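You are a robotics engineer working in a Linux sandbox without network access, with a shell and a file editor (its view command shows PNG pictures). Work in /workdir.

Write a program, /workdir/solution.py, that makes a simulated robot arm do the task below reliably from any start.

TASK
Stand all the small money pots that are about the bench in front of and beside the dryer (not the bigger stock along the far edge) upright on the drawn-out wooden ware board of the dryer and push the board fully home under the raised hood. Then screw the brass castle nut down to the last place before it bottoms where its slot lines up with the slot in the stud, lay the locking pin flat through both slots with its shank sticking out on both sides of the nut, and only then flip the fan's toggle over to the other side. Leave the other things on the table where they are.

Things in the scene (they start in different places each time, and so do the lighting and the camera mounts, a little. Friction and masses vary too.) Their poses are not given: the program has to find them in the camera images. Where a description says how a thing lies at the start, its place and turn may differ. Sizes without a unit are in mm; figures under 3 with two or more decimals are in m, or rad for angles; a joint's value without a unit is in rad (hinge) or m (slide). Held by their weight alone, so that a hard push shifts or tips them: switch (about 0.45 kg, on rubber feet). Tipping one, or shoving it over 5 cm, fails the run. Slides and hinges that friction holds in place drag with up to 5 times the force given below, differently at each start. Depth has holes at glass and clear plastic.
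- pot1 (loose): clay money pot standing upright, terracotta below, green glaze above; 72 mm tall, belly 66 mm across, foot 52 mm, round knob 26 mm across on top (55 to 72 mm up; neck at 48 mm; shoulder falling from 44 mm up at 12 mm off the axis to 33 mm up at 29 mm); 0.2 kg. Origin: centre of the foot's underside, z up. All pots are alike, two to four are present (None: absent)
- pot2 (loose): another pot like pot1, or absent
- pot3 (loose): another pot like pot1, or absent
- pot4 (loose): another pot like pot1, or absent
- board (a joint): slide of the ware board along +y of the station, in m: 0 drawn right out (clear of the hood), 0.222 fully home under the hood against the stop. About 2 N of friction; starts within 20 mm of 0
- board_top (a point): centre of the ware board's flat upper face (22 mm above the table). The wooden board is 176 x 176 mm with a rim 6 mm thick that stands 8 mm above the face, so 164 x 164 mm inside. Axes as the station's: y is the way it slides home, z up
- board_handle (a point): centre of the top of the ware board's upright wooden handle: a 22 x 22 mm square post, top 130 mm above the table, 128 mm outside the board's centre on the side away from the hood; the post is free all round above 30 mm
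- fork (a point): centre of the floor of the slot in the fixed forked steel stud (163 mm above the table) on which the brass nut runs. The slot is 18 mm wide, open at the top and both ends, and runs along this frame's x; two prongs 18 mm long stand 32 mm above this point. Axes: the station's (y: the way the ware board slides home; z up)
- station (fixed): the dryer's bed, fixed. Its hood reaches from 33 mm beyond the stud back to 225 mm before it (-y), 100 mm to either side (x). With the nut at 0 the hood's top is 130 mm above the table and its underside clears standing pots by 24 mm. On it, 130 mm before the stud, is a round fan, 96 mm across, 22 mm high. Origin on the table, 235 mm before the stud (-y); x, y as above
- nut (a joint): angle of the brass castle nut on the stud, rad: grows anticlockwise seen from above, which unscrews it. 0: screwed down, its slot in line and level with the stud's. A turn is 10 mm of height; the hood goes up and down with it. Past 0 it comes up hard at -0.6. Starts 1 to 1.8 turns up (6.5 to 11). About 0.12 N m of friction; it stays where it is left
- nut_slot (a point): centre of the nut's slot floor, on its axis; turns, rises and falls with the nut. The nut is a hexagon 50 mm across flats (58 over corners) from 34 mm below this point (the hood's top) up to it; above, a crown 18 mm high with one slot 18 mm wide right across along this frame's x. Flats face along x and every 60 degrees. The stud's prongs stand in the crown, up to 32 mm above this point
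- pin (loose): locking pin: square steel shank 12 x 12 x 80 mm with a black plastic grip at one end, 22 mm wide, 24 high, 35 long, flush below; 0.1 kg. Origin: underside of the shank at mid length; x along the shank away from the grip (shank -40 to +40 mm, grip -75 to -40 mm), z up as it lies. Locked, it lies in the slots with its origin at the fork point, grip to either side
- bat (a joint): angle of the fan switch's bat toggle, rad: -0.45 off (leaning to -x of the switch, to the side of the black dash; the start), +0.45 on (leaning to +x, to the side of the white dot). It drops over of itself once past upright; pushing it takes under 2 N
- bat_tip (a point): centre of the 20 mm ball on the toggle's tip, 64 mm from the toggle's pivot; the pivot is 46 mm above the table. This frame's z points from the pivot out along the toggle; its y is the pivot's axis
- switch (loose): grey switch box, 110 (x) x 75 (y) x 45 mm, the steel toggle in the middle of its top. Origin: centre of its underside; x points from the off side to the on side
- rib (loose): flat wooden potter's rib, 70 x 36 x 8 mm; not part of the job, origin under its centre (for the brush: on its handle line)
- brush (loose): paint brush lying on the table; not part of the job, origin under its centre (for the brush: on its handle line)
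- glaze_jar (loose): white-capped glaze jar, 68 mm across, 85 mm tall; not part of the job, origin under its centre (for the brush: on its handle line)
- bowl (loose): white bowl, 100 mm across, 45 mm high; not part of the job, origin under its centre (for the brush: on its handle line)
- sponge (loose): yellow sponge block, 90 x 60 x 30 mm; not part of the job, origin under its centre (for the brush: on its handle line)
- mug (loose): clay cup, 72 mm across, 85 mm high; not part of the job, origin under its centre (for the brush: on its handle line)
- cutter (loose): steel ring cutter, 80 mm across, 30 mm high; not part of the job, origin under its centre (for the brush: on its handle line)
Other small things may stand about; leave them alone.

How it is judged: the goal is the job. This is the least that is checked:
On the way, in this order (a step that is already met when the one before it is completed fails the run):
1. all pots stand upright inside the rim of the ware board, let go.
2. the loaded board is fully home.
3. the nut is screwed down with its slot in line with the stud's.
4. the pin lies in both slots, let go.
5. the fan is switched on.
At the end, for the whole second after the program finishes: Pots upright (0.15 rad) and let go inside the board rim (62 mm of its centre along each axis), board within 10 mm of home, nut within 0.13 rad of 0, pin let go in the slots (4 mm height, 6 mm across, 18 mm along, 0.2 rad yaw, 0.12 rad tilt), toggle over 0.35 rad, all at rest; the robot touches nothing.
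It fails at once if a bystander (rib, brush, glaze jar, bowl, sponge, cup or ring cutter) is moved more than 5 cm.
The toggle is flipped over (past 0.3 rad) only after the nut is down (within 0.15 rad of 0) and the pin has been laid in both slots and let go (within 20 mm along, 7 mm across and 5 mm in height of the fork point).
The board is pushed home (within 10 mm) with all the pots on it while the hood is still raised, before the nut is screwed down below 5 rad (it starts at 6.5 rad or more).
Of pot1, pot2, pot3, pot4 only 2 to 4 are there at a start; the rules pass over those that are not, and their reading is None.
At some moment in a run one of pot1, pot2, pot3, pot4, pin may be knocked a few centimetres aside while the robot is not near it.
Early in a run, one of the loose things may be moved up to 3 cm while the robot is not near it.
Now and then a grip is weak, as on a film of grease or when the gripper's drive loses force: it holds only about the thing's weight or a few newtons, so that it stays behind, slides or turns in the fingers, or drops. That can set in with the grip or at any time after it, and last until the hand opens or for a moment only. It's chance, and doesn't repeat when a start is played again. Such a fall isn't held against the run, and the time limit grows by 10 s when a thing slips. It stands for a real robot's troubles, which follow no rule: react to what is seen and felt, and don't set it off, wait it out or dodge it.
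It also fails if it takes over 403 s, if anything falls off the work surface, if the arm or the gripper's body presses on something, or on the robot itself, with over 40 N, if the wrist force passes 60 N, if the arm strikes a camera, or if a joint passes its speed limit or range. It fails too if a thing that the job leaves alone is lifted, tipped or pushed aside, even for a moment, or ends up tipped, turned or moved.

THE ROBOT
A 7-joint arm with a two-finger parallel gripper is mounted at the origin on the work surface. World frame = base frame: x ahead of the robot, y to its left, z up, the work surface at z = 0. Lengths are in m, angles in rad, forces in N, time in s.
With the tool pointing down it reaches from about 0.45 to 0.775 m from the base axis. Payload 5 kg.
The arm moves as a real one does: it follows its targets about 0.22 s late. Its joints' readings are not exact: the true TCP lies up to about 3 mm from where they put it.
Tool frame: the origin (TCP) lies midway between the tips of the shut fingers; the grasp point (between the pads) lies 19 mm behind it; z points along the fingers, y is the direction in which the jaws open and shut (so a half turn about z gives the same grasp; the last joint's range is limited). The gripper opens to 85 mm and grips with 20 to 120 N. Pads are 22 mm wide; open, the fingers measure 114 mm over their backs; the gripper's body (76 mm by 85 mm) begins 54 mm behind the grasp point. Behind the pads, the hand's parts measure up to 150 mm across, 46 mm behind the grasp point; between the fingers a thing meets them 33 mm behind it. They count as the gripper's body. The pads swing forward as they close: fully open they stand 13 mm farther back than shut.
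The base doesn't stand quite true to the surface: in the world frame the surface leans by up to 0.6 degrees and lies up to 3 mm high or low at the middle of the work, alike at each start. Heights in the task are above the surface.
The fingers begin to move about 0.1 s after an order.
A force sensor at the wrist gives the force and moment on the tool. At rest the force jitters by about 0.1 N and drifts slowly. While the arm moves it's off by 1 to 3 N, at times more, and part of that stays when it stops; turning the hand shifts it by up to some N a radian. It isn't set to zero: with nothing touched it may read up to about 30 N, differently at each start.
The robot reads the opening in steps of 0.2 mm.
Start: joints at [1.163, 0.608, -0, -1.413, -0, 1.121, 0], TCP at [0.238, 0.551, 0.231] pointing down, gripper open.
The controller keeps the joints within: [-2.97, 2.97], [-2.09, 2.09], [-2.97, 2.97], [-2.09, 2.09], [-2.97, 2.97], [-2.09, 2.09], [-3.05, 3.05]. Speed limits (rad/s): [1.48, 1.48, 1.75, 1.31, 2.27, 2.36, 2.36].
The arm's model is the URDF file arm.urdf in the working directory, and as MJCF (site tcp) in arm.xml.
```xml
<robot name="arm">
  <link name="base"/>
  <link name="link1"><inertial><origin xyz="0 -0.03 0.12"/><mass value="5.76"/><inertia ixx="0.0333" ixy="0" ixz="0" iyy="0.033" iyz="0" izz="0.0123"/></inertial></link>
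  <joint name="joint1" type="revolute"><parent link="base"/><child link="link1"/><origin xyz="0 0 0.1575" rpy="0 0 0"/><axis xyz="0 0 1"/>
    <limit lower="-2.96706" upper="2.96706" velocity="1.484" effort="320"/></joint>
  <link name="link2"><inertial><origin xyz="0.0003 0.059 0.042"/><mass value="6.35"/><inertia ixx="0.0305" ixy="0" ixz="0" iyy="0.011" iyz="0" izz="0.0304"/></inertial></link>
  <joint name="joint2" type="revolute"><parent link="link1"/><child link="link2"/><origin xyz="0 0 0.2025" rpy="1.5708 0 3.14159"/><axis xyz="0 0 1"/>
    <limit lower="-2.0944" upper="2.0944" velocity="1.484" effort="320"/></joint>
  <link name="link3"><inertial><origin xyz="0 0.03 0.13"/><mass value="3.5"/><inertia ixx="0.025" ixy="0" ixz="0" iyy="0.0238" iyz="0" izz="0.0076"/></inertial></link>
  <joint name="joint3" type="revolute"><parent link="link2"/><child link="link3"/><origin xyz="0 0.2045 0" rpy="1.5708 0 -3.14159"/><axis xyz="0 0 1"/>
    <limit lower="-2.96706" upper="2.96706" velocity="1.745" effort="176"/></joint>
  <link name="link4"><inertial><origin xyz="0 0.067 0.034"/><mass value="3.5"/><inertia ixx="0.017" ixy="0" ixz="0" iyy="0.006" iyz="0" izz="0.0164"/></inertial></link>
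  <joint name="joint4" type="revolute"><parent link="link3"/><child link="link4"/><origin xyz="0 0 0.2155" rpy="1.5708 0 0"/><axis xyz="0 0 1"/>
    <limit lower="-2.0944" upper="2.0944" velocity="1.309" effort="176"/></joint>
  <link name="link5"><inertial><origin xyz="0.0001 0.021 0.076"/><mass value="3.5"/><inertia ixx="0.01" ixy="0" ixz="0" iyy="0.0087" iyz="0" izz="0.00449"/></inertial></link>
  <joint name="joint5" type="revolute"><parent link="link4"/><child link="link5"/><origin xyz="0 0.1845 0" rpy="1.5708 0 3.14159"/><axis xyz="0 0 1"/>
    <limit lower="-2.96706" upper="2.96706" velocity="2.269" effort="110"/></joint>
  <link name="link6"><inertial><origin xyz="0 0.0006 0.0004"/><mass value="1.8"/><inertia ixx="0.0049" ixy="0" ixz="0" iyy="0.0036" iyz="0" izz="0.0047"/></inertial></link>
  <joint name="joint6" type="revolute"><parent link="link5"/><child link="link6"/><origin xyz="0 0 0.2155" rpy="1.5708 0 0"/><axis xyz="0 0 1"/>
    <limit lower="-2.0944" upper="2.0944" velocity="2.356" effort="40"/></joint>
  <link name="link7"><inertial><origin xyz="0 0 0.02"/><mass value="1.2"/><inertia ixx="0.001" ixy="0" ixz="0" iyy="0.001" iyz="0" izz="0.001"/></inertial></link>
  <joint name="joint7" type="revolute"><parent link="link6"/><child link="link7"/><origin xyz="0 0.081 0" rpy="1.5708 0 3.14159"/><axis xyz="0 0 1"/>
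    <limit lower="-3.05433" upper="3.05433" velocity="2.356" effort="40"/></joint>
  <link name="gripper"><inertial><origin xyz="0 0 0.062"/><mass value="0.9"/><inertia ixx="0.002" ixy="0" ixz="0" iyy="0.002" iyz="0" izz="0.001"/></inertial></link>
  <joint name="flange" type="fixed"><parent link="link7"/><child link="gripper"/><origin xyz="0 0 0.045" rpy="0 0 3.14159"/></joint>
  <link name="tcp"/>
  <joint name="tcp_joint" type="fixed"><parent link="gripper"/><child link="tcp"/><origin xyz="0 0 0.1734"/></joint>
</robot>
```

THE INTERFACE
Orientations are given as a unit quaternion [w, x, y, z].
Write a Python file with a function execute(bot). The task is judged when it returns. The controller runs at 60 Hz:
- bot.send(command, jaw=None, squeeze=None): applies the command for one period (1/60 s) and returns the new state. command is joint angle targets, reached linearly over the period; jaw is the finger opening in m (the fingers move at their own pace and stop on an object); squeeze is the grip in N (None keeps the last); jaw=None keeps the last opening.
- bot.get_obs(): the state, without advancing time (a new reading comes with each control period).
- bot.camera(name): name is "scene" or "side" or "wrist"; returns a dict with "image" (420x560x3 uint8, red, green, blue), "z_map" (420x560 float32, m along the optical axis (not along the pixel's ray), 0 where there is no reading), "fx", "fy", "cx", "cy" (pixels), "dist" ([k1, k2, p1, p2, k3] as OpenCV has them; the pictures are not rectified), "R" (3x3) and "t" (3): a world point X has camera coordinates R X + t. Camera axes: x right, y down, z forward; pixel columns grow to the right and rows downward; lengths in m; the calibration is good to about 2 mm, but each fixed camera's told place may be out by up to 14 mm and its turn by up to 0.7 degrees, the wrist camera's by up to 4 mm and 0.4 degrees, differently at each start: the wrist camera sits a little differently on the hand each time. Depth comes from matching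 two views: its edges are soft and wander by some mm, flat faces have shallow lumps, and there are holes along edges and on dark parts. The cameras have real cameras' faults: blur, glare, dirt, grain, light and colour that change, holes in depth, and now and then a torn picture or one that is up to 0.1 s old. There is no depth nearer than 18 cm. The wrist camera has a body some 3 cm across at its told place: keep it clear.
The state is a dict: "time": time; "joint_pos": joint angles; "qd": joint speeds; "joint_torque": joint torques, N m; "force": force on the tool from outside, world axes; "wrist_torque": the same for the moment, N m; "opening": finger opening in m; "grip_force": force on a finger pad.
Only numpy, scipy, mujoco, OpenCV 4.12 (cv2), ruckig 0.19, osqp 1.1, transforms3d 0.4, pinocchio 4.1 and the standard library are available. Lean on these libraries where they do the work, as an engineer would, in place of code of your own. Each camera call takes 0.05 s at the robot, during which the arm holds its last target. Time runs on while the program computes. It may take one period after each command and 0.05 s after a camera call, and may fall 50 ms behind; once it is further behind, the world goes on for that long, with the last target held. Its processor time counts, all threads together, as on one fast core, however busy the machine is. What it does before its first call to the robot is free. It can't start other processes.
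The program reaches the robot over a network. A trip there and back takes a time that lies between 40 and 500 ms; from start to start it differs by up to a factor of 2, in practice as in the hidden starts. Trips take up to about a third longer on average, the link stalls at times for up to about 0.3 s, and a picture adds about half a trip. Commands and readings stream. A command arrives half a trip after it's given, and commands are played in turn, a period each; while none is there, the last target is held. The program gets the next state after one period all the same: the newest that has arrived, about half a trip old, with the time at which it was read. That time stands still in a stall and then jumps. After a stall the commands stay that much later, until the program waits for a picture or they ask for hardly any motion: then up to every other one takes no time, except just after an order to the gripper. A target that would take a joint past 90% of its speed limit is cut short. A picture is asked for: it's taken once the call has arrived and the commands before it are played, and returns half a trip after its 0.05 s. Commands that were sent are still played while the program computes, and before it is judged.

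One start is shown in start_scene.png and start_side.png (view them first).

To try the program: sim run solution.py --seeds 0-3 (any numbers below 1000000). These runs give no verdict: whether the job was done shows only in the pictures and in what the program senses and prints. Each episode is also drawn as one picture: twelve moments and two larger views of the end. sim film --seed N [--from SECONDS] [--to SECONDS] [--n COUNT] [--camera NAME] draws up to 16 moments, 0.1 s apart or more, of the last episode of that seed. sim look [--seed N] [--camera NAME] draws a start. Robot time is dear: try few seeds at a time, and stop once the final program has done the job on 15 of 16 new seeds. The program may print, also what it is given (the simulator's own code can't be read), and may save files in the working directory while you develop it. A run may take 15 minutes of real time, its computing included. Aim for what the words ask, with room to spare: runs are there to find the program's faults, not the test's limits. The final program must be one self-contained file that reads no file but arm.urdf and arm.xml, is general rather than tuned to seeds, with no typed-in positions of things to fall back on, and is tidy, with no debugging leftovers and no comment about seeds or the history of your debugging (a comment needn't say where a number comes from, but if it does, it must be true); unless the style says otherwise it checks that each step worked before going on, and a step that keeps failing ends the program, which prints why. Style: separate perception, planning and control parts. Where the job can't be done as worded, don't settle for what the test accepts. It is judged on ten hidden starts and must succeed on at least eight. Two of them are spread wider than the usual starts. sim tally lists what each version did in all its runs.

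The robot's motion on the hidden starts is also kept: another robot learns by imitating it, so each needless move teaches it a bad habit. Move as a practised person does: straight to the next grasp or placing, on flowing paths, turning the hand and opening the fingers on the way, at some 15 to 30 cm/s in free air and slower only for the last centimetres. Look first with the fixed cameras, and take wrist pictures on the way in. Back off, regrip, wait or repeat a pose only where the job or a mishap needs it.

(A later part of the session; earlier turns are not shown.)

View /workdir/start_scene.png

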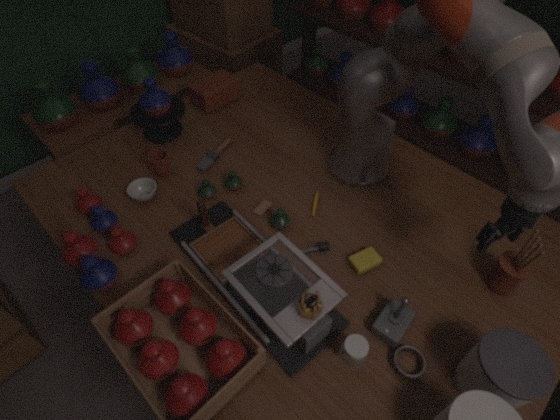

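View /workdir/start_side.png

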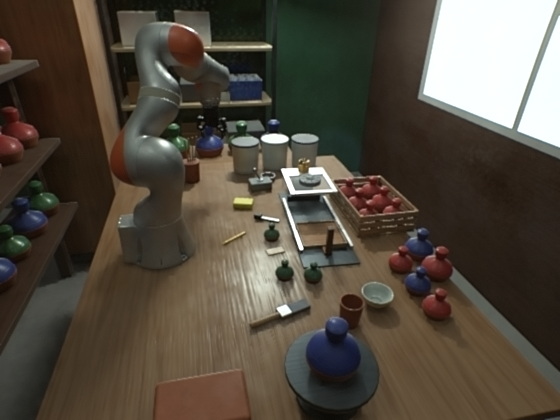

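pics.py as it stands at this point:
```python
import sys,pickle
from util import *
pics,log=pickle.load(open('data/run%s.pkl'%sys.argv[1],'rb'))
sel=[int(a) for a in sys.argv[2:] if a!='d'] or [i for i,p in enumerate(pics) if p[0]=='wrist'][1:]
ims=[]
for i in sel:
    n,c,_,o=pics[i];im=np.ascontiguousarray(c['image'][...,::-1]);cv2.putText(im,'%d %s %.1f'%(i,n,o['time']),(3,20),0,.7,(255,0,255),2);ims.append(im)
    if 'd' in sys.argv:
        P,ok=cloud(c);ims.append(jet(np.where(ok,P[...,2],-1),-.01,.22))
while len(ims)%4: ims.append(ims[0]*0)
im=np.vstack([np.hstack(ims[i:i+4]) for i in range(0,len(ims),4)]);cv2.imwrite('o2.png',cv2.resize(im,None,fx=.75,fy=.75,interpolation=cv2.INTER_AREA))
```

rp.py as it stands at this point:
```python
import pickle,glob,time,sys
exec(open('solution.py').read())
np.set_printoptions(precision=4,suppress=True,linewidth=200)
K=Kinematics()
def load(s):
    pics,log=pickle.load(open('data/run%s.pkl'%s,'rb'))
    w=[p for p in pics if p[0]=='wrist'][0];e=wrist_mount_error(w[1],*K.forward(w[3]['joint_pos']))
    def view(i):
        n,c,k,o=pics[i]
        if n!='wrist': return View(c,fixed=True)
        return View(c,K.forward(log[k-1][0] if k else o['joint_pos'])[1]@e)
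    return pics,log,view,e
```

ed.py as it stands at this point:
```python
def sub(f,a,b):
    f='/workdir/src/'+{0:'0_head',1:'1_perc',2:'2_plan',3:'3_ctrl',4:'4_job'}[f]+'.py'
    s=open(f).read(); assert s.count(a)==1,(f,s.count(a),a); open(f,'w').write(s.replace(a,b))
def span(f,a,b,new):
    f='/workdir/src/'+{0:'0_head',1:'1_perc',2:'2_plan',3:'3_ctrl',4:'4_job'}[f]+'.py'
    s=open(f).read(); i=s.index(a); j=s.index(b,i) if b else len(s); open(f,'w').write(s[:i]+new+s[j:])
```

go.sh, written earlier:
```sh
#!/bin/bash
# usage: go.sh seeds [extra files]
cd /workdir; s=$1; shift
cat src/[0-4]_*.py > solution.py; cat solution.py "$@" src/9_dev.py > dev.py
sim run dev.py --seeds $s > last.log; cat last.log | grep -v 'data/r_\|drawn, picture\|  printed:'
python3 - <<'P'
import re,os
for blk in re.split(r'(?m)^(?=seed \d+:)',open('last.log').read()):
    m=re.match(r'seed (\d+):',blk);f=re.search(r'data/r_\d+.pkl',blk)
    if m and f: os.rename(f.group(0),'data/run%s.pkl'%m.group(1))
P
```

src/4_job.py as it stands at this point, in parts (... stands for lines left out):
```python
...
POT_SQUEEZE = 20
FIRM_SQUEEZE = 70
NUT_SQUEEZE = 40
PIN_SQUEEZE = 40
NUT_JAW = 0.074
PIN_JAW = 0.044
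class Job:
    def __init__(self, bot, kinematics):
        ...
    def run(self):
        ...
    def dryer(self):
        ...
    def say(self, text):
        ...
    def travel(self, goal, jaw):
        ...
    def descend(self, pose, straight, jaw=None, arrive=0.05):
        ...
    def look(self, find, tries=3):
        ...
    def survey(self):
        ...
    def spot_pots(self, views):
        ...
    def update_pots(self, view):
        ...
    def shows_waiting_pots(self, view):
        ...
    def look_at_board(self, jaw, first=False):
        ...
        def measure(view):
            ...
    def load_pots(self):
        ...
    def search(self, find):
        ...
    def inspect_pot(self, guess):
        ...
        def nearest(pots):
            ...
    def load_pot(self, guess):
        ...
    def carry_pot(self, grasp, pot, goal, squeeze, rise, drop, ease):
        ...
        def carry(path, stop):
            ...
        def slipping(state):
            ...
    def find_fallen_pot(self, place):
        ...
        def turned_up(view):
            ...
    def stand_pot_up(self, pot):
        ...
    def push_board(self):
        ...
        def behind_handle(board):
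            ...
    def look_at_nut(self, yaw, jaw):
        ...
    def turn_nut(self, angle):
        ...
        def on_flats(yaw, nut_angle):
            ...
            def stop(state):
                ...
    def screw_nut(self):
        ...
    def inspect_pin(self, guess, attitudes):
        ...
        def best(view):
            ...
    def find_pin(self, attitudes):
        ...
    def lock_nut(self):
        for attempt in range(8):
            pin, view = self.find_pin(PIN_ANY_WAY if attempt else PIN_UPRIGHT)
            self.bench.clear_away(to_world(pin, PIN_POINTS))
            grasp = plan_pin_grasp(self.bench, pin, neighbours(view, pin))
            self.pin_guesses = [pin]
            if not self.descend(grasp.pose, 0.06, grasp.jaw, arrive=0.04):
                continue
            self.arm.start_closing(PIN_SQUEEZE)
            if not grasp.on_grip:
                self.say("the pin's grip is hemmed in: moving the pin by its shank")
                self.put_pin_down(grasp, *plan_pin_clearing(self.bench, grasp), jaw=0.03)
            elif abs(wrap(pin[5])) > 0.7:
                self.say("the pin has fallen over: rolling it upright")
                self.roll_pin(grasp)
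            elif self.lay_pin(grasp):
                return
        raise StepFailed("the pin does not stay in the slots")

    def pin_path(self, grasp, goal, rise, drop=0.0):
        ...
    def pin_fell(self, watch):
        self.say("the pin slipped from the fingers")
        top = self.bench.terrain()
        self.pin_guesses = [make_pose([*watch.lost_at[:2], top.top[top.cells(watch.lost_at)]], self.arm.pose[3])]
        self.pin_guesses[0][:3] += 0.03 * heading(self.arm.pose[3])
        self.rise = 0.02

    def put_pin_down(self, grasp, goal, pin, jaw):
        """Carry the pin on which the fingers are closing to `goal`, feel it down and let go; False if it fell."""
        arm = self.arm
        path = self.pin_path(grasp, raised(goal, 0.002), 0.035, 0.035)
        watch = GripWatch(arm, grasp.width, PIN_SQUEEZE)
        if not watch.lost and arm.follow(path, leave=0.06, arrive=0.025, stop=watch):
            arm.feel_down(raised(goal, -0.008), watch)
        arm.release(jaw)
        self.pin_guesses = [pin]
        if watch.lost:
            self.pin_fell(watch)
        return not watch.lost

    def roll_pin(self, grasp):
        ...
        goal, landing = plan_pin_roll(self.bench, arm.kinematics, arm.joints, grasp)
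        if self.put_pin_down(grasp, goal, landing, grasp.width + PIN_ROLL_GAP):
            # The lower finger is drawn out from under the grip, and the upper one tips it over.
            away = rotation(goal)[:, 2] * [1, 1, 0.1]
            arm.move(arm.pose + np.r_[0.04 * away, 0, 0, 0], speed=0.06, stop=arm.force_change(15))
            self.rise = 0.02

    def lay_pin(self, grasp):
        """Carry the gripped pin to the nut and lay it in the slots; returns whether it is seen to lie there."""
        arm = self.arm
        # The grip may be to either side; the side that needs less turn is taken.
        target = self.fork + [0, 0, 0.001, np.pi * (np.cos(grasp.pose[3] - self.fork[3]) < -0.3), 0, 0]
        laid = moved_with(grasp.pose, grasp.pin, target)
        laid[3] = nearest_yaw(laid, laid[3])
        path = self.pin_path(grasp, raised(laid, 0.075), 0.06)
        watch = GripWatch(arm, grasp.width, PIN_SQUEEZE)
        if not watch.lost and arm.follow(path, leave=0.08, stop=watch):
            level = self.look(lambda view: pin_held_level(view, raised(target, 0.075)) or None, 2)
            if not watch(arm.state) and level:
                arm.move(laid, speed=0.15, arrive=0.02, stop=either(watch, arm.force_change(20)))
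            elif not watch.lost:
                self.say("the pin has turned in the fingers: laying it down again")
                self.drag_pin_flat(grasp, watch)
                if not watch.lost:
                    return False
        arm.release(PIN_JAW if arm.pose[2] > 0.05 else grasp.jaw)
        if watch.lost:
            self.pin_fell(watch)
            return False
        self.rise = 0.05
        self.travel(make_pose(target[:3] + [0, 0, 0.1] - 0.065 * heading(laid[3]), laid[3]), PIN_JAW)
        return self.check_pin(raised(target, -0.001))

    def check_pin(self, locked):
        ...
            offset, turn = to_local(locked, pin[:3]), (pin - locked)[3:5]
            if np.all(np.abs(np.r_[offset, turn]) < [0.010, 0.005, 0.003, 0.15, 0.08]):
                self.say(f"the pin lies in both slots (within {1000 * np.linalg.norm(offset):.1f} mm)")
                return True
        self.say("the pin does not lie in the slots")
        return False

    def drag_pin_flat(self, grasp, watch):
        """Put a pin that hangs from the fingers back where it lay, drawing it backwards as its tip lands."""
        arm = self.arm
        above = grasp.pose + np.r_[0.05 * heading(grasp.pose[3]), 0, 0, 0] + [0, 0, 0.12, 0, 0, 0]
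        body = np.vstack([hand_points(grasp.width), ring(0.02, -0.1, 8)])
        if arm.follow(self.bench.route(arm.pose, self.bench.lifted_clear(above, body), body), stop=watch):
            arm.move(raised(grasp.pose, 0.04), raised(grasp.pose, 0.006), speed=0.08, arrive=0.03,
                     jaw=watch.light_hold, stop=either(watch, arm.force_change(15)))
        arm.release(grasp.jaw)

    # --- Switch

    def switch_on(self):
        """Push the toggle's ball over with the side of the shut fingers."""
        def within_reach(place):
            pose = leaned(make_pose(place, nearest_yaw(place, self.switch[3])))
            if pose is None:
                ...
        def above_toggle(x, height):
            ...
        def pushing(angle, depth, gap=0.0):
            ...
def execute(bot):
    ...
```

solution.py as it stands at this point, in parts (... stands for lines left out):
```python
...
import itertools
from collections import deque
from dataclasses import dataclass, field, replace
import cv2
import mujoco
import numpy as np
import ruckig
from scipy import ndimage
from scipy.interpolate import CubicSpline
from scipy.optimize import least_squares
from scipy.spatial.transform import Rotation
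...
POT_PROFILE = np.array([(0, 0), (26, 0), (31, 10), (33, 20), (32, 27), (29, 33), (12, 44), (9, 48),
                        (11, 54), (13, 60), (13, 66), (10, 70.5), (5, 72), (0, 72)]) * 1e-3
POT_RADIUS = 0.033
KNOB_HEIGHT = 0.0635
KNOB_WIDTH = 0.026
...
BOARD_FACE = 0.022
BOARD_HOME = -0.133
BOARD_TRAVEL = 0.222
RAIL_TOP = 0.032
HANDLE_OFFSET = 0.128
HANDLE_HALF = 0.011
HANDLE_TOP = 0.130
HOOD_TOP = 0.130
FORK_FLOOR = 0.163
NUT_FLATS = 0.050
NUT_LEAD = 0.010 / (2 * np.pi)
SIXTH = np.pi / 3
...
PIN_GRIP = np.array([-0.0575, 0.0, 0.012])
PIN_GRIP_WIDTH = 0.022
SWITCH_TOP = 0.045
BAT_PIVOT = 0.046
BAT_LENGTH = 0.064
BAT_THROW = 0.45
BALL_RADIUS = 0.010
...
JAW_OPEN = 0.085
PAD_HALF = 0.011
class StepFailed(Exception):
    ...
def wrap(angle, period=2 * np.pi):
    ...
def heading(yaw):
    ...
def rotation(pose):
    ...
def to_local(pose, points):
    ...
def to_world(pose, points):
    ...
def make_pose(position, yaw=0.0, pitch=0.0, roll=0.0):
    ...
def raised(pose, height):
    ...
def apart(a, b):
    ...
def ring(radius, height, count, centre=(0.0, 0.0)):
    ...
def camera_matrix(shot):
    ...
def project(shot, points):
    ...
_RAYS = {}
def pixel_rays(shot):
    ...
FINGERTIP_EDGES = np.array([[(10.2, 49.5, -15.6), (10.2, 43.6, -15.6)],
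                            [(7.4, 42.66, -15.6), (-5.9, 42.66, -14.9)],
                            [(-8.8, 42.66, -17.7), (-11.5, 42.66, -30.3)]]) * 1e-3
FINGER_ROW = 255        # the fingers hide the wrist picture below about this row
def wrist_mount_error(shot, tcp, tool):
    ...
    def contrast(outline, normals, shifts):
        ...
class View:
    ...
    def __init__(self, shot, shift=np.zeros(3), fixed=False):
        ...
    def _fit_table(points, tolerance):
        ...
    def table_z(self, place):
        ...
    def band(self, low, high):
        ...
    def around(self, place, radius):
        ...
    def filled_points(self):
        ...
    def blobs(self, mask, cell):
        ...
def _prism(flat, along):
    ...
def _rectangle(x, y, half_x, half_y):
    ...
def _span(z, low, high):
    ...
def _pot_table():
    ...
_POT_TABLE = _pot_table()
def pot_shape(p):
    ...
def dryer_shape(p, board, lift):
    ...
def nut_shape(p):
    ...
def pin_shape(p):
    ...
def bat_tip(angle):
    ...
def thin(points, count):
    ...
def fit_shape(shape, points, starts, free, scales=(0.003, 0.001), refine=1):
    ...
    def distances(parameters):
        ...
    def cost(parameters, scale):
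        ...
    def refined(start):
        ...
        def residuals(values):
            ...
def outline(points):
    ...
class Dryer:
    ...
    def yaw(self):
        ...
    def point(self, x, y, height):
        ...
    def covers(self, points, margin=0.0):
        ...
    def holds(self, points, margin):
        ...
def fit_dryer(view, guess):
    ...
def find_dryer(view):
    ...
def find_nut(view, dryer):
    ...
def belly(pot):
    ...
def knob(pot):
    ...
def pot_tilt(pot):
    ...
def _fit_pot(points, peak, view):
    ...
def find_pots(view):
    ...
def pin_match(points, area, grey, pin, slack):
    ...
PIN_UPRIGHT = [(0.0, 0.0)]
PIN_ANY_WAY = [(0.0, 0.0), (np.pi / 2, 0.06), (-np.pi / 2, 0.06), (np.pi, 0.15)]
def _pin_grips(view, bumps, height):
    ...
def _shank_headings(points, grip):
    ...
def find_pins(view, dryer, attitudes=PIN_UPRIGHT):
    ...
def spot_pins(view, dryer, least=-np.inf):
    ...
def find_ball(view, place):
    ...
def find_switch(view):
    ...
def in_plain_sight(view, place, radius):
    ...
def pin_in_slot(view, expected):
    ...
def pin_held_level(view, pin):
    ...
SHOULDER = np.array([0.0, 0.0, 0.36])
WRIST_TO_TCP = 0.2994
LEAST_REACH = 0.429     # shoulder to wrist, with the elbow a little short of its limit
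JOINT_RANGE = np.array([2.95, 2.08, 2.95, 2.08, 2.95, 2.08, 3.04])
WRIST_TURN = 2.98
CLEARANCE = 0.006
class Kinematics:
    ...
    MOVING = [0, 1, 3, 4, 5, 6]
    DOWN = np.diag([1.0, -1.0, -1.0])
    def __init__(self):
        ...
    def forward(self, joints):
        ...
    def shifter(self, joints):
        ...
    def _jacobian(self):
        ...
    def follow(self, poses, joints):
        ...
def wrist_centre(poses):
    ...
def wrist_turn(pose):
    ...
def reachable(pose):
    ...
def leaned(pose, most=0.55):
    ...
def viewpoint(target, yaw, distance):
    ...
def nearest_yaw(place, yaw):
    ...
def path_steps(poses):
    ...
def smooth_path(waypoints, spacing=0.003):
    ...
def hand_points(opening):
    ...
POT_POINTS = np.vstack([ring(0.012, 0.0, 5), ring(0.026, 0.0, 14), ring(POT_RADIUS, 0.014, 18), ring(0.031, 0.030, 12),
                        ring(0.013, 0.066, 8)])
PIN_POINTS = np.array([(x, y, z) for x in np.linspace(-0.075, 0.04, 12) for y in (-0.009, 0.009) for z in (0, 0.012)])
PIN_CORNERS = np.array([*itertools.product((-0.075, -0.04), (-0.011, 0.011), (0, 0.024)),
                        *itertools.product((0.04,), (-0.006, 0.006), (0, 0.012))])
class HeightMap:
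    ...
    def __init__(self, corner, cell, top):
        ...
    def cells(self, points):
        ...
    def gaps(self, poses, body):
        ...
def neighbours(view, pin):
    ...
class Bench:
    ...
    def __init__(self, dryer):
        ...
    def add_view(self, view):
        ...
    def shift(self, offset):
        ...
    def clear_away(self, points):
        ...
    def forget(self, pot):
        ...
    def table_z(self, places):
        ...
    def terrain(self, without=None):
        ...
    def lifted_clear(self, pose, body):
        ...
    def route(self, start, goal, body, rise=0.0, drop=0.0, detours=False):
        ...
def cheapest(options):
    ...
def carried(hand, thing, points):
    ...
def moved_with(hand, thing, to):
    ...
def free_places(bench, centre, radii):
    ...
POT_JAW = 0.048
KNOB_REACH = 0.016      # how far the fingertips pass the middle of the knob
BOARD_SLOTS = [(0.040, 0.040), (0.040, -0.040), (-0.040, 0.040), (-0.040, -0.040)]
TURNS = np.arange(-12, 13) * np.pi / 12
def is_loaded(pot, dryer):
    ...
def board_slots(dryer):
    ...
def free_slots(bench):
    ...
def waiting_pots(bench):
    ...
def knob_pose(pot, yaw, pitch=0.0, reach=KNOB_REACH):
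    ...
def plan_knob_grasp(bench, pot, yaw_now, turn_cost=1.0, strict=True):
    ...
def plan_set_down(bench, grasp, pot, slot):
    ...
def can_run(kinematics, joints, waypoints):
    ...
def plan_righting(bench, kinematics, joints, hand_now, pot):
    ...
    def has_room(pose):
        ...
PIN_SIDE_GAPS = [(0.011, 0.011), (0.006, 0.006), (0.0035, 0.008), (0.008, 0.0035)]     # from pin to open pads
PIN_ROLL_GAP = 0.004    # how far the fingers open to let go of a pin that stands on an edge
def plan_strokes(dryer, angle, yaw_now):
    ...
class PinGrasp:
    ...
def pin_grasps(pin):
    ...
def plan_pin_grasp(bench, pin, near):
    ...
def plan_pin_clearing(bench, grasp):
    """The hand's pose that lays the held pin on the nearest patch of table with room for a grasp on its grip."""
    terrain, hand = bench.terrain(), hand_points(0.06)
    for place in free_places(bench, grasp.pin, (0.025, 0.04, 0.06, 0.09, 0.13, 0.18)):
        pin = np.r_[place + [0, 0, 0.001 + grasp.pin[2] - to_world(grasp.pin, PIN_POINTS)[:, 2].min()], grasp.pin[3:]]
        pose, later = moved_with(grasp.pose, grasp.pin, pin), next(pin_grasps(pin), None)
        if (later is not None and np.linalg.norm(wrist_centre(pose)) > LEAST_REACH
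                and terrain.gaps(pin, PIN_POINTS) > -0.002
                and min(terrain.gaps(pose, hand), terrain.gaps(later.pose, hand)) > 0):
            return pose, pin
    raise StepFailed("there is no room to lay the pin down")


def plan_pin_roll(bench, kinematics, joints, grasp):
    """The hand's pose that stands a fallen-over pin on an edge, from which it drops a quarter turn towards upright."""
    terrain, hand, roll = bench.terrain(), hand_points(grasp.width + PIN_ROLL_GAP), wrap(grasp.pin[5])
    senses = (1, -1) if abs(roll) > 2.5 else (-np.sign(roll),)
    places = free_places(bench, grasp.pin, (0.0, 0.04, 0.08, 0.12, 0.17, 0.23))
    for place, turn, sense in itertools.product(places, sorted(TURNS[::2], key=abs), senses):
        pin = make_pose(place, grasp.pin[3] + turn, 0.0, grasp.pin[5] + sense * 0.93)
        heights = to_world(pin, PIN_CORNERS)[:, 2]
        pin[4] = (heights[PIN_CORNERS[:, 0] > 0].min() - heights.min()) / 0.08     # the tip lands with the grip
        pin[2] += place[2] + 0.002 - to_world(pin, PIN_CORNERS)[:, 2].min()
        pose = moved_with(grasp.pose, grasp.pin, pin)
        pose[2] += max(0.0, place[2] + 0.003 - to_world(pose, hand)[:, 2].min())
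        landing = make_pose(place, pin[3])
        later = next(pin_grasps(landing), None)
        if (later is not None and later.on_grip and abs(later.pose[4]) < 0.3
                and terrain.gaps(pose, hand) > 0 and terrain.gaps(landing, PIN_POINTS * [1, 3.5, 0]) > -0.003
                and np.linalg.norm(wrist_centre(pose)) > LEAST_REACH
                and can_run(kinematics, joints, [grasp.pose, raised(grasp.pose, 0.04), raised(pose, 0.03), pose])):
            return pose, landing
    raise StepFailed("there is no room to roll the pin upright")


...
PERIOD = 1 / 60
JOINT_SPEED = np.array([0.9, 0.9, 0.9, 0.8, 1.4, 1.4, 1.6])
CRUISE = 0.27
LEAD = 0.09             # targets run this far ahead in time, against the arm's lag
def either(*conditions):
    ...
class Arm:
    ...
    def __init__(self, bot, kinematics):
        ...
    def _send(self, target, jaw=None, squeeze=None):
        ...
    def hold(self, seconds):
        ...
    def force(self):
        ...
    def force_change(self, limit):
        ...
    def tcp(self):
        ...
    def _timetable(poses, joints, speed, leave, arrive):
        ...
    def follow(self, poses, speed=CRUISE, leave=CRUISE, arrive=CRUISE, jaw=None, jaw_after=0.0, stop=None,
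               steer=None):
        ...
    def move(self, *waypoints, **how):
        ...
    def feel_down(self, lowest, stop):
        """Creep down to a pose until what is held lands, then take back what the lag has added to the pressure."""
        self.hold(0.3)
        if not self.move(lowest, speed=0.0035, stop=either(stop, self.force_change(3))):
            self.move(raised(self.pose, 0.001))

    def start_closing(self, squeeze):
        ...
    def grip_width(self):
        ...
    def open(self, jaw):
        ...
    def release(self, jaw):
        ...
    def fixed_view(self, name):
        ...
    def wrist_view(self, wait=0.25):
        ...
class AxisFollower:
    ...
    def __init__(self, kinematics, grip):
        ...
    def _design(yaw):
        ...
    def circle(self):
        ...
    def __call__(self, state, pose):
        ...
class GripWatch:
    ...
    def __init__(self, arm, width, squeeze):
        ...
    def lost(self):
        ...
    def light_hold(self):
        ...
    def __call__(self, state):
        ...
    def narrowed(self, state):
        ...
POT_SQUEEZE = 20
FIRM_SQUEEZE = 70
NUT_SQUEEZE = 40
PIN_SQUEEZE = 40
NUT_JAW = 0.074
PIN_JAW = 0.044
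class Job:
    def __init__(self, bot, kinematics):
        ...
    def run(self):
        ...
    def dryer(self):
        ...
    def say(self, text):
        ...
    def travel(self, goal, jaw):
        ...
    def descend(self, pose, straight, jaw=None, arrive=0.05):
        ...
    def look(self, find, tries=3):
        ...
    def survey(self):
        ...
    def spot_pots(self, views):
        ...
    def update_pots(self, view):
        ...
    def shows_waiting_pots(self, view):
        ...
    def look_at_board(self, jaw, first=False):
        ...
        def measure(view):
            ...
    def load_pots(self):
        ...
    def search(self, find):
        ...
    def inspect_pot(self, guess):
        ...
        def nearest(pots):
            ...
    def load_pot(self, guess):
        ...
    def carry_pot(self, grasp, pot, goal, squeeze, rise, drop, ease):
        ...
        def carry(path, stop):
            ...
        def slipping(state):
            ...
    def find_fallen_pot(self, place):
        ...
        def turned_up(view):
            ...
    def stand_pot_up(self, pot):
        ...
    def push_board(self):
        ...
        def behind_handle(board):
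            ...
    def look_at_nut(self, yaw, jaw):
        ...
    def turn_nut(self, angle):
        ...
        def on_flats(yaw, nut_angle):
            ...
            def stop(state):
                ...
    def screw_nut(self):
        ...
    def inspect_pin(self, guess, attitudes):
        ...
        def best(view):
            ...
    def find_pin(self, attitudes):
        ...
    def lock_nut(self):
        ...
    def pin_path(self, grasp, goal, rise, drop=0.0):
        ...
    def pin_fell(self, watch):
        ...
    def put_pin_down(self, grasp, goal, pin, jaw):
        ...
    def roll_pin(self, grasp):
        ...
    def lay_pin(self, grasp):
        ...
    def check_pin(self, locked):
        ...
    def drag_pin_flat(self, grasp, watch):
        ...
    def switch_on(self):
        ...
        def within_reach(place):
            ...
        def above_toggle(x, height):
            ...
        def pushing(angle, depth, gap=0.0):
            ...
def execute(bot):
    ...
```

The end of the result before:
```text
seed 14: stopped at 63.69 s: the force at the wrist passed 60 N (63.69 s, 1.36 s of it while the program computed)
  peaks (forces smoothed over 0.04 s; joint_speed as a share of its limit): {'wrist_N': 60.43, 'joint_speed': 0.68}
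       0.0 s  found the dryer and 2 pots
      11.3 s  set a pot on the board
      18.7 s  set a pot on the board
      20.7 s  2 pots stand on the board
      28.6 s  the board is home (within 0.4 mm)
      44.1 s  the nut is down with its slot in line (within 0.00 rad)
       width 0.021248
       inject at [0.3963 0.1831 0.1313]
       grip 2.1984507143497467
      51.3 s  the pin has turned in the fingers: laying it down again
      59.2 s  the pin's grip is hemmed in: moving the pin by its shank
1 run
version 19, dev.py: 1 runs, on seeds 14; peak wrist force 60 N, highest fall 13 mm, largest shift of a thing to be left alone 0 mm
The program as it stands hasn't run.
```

```bash
cd /workdir && sim film --seed 14 --from 50 --to 63.6 --n 16 --camera wrist; python3 plot.py 14 48 63.7;  python3 pics.py 14 d 12 14 15 16 | tail -1; python3 - <<'E'
from rp import *
pics,log,view,e=load(14);print([(i,p[0],round(p[3]['time'],1)) for i,p in enumerate(pics)])
E
```

View /workdir/pics/part_12_14.png

View /workdir/o.png

```text
picture: /workdir/pics/part_12_14.png
[(0, 'scene', 0.3), (1, 'side', 0.6), (2, 'wrist', 1.0), (3, 'wrist', 5.2), (4, 'wrist', 7.2), (5, 'wrist', 13.6), (6, 'wrist', 21.0), (7, 'scene', 21.5), (8, 'side', 21.9), (9, 'wrist', 31.0), (10, 'wrist', 44.5), (11, 'wrist', 46.7), (12, 'wrist', 51.2), (13, 'wrist', 51.7), (14, 'wrist', 56.3), (15, 'wrist', 57.6)]
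Traceback (most recent call last):
  File "/workdir/pics.py", line 7, in <module>
    n,c,_,o=pics[i];im=np.ascontiguousarray(c['image'][...,::-1]);cv2.putText(im,'%d %s %.1f'%(i,n,o['time']),(3,20),0,.7,(255,0,255),2);ims.append(im)
            ~~~~^^^
IndexError: list index out of range
```

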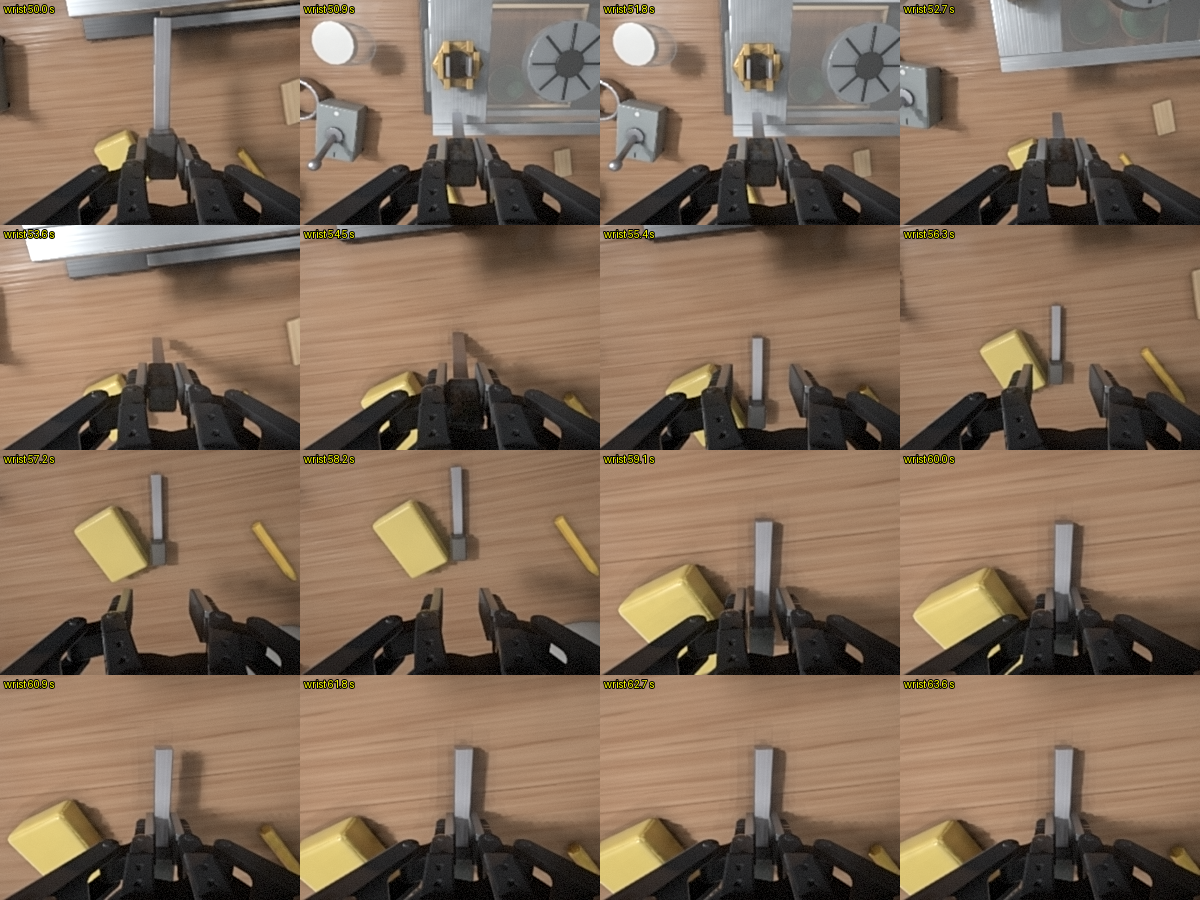

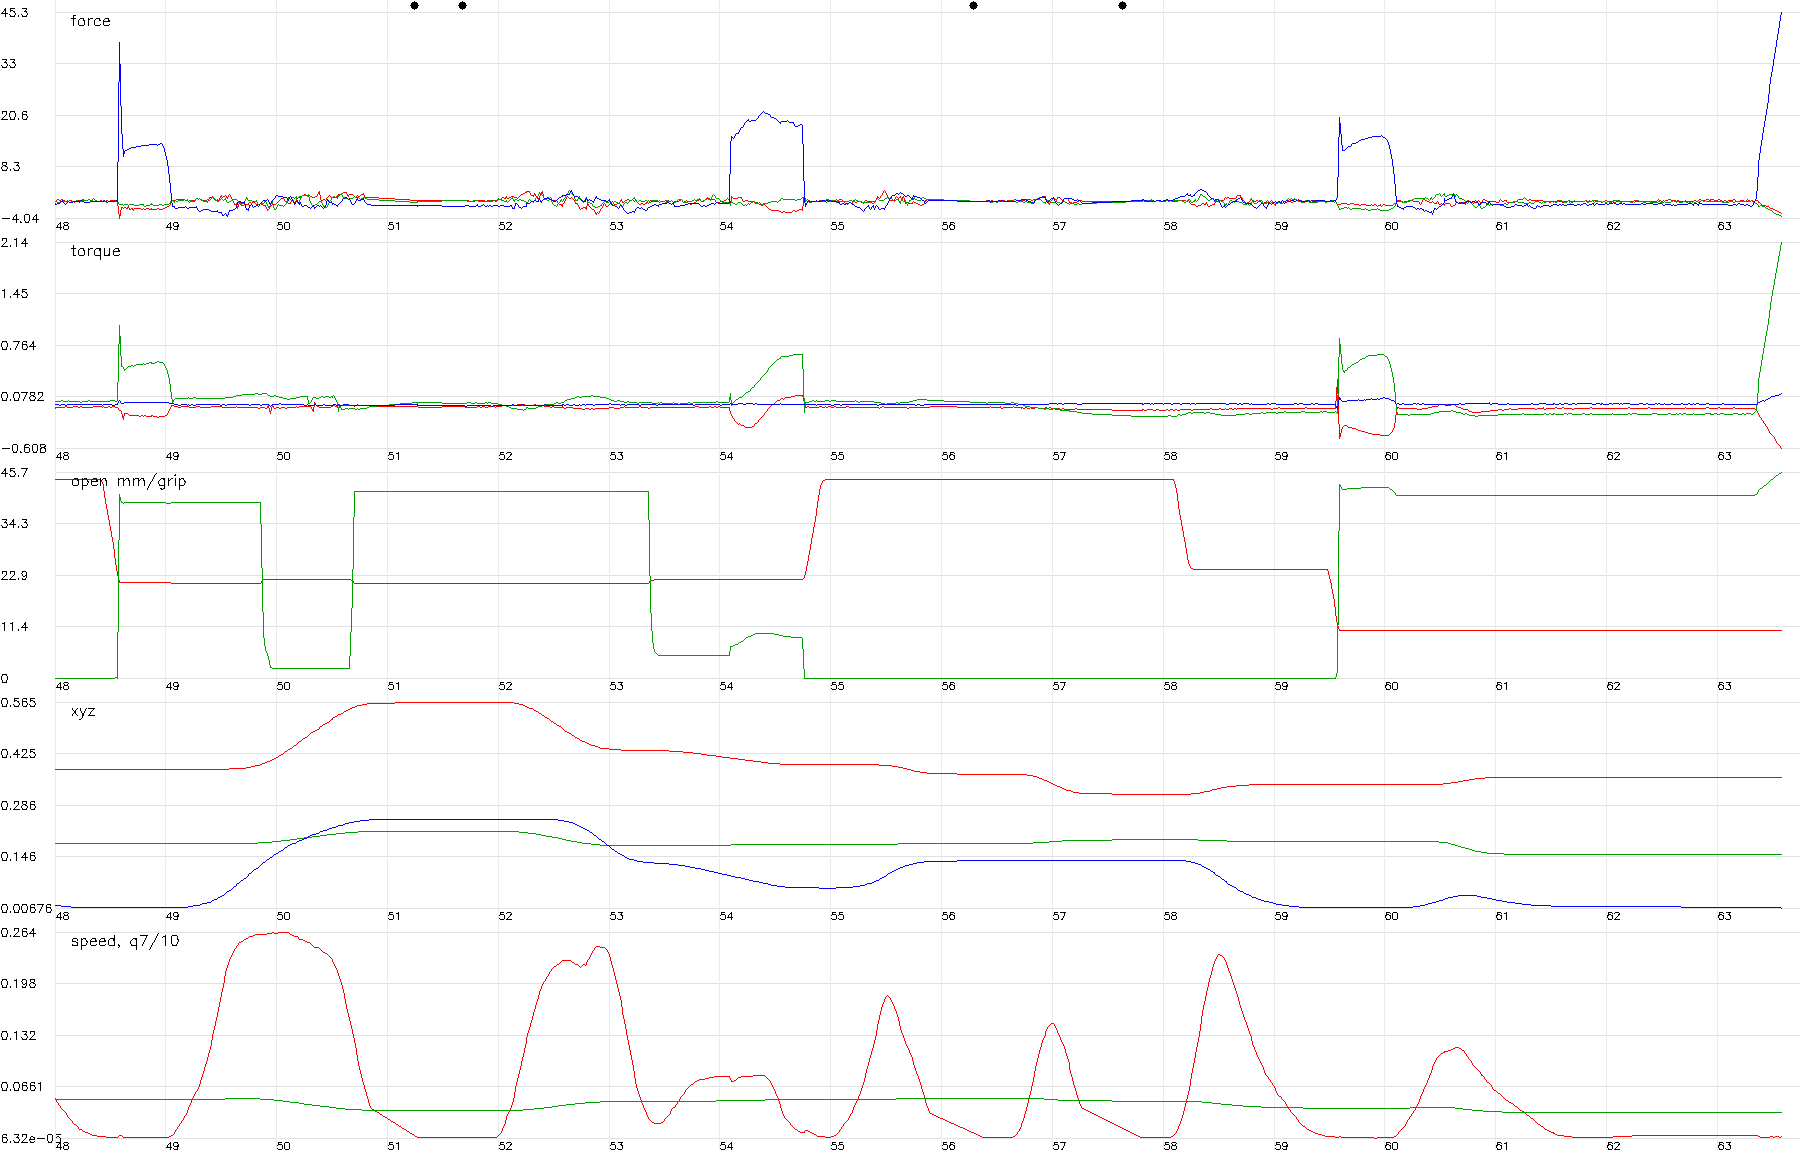

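```bash
cd /workdir && python3 - <<'E'
from ed import *
sub(3,'''        if not self.move(lowest, speed=0.0035, stop=either(stop, self.force_change(3))):
            self.move(raised(self.pose, 0.001))''','''        if not self.move(lowest, speed=0.0014, stop=either(stop, self.force_change(2))):
            self.move(raised(self.pose, 0.0005))''')
sub(2,'place + [0, 0, 0.001 + grasp.pin[2]','place + [0, 0, 0.002 + grasp.pin[2]')
span(4,'    def put_pin_down','    def lay_pin','''    def let_go_of_pin(self, watch, jaw, expected):
        self.arm.release(jaw)
        self.pin_guesses = [expected]
        if watch.lost:
            self.pin_fell(watch)

    def move_pin_clear(self, grasp):
        """Move a pin that is held by its shank to where there is room for the fingers round its grip."""
        goal, pin = plan_pin_clearing(self.bench, grasp)
        path = self.pin_path(grasp, goal, 0.035, 0.035)
        watch = GripWatch(self.arm, grasp.width, PIN_SQUEEZE)
        if not watch.lost:
            self.arm.follow(path, leave=0.06, arrive=0.025, jaw=watch.light_hold, jaw_after=-0.012, stop=watch)
        self.let_go_of_pin(watch, grasp.jaw, pin)

    def roll_pin(self, grasp):
        """Stand a fallen-over pin on an edge and let it drop onto its next face."""
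        arm = self.arm
        goal, landing = plan_pin_roll(self.bench, arm.kinematics, arm.joints, grasp)
        path = self.pin_path(grasp, raised(goal, 0.002), 0.035, 0.035)
        watch = GripWatch(arm, grasp.width, PIN_SQUEEZE)
        if not watch.lost and arm.follow(path, leave=0.06, arrive=0.025, stop=watch):
            arm.feel_down(raised(goal, -0.008), watch)
        self.let_go_of_pin(watch, grasp.width + PIN_ROLL_GAP, landing)
        if not watch.lost:
            # The lower finger is drawn out from under the grip, and the upper one tips it over.
            away = rotation(goal)[:, 2] * [1, 1, 0.1]
            arm.move(arm.pose + np.r_[0.04 * away, 0, 0, 0], speed=0.06, stop=arm.force_change(15))
            self.rise = 0.02

''')
sub(4,'self.put_pin_down(grasp, *plan_pin_clearing(self.bench, grasp), jaw=0.03)','self.move_pin_clear(grasp)')
span(4,'''            elif not watch.lost:
                self.say("the pin has turned''','        self.rise = 0.05\n','''            elif not watch.lost:
                self.say("the pin has turned in the fingers: laying it down again")
                self.lay_pin_back(grasp, watch)
                return False
        self.let_go_of_pin(watch, PIN_JAW if arm.pose[2] > 0.05 else grasp.jaw, target)
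        if watch.lost:
            return False
''')
span(4,'    def drag_pin_flat','    # --- Switch','''    def lay_pin_back(self, grasp, watch):
        """Put a pin that hangs from the fingers back where it lay: tip first, then over in an arc about the tip."""
        arm, arc = self.arm, plan_pin_arc(grasp)
        body = np.vstack([hand_points(grasp.width), ring(0.012, -0.1, 8)])
        if arm.follow(self.bench.route(arm.pose, self.bench.lifted_clear(arc[0], body), body), stop=watch):
            arm.move(*arc, speed=0.08, arrive=0.03, jaw=watch.light_hold, stop=either(watch, arm.force_change(28)))
        self.let_go_of_pin(watch, grasp.jaw, grasp.pin)
        self.rise = 0.04

''')
sub(2,'''def plan_pin_roll(''','''def plan_pin_arc(grasp):
    """Waypoints from above the place of the pin's tip round to just above the grasp with which it was picked up."""
    length = 0.04 - PIN_GRIP[0]
    angles = np.linspace(np.pi / 2, 0.04, 7)
    ahead, up = length * (1 - np.cos(angles)), (length - 0.008) * np.sin(angles)
    arc = [raised(grasp.pose + np.r_[x * heading(grasp.pose[3]), 0, 0, 0], z) for x, z in zip(ahead, up)]
    return [raised(arc[0], 0.025)] + arc[1:]


def plan_pin_roll(''')
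E
sed -n '/def lay_pin(/,/def check_pin/p' src/4_job.py; ./go.sh 14 inj_turn.py; python3 plot.py 14 48 85
```

View /workdir/o.png

```text
    def lay_pin(self, grasp):
        """Carry the gripped pin to the nut and lay it in the slots; returns whether it is seen to lie there."""
        arm = self.arm
        # The grip may be to either side; the side that needs less turn is taken.
        target = self.fork + [0, 0, 0.001, np.pi * (np.cos(grasp.pose[3] - self.fork[3]) < -0.3), 0, 0]
        laid = moved_with(grasp.pose, grasp.pin, target)
        laid[3] = nearest_yaw(laid, laid[3])
        path = self.pin_path(grasp, raised(laid, 0.075), 0.06)
        watch = GripWatch(arm, grasp.width, PIN_SQUEEZE)
        if not watch.lost and arm.follow(path, leave=0.08, stop=watch):
            level = self.look(lambda view: pin_held_level(view, raised(target, 0.075)) or None, 2)
            if not watch(arm.state) and level:
                arm.move(laid, speed=0.15, arrive=0.02, stop=either(watch, arm.force_change(20)))
            elif not watch.lost:
                self.say("the pin has turned in the fingers: laying it down again")
                self.lay_pin_back(grasp, watch)
                return False
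        self.let_go_of_pin(watch, PIN_JAW if arm.pose[2] > 0.05 else grasp.jaw, target)
        if watch.lost:
            return False
        self.rise = 0.05
        self.travel(make_pose(target[:3] + [0, 0, 0.1] - 0.065 * heading(laid[3]), laid[3]), PIN_JAW)
        return self.check_pin(raised(target, -0.001))

    def check_pin(self, locked):
seed 14: ran (84.21 s, 1.31 s of it while the program computed)
  peaks (forces smoothed over 0.04 s; joint_speed as a share of its limit): {'wrist_N': 30.11, 'joint_speed': 0.68}
       0.0 s  found the dryer and 2 pots
      11.2 s  set a pot on the board
      18.6 s  set a pot on the board
      20.6 s  2 pots stand on the board
      28.4 s  the board is home (within 0.3 mm)
      44.0 s  the nut is down with its slot in line (within 0.01 rad)
       width 0.021248
       inject at [0.3962 0.1809 0.1313]
       grip 2.236921191215515
      51.2 s  the pin has turned in the fingers: laying it down again
       width 0.021248
       inject at [0.368  0.179  0.0092]
      62.2 s  the pin has turned in the fingers: laying it down again
       grip 2.166224978864193
      76.1 s  the pin lies in both slots (within 0.4 mm)
      82.4 s  the fan is on (toggle at 0.45 rad)
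1 run
version 20, dev.py: 1 runs, on seeds 14; peak wrist force 30 N, highest fall 47 mm, largest shift of a thing to be left alone 0 mm
The program as it stands hasn't run.
```

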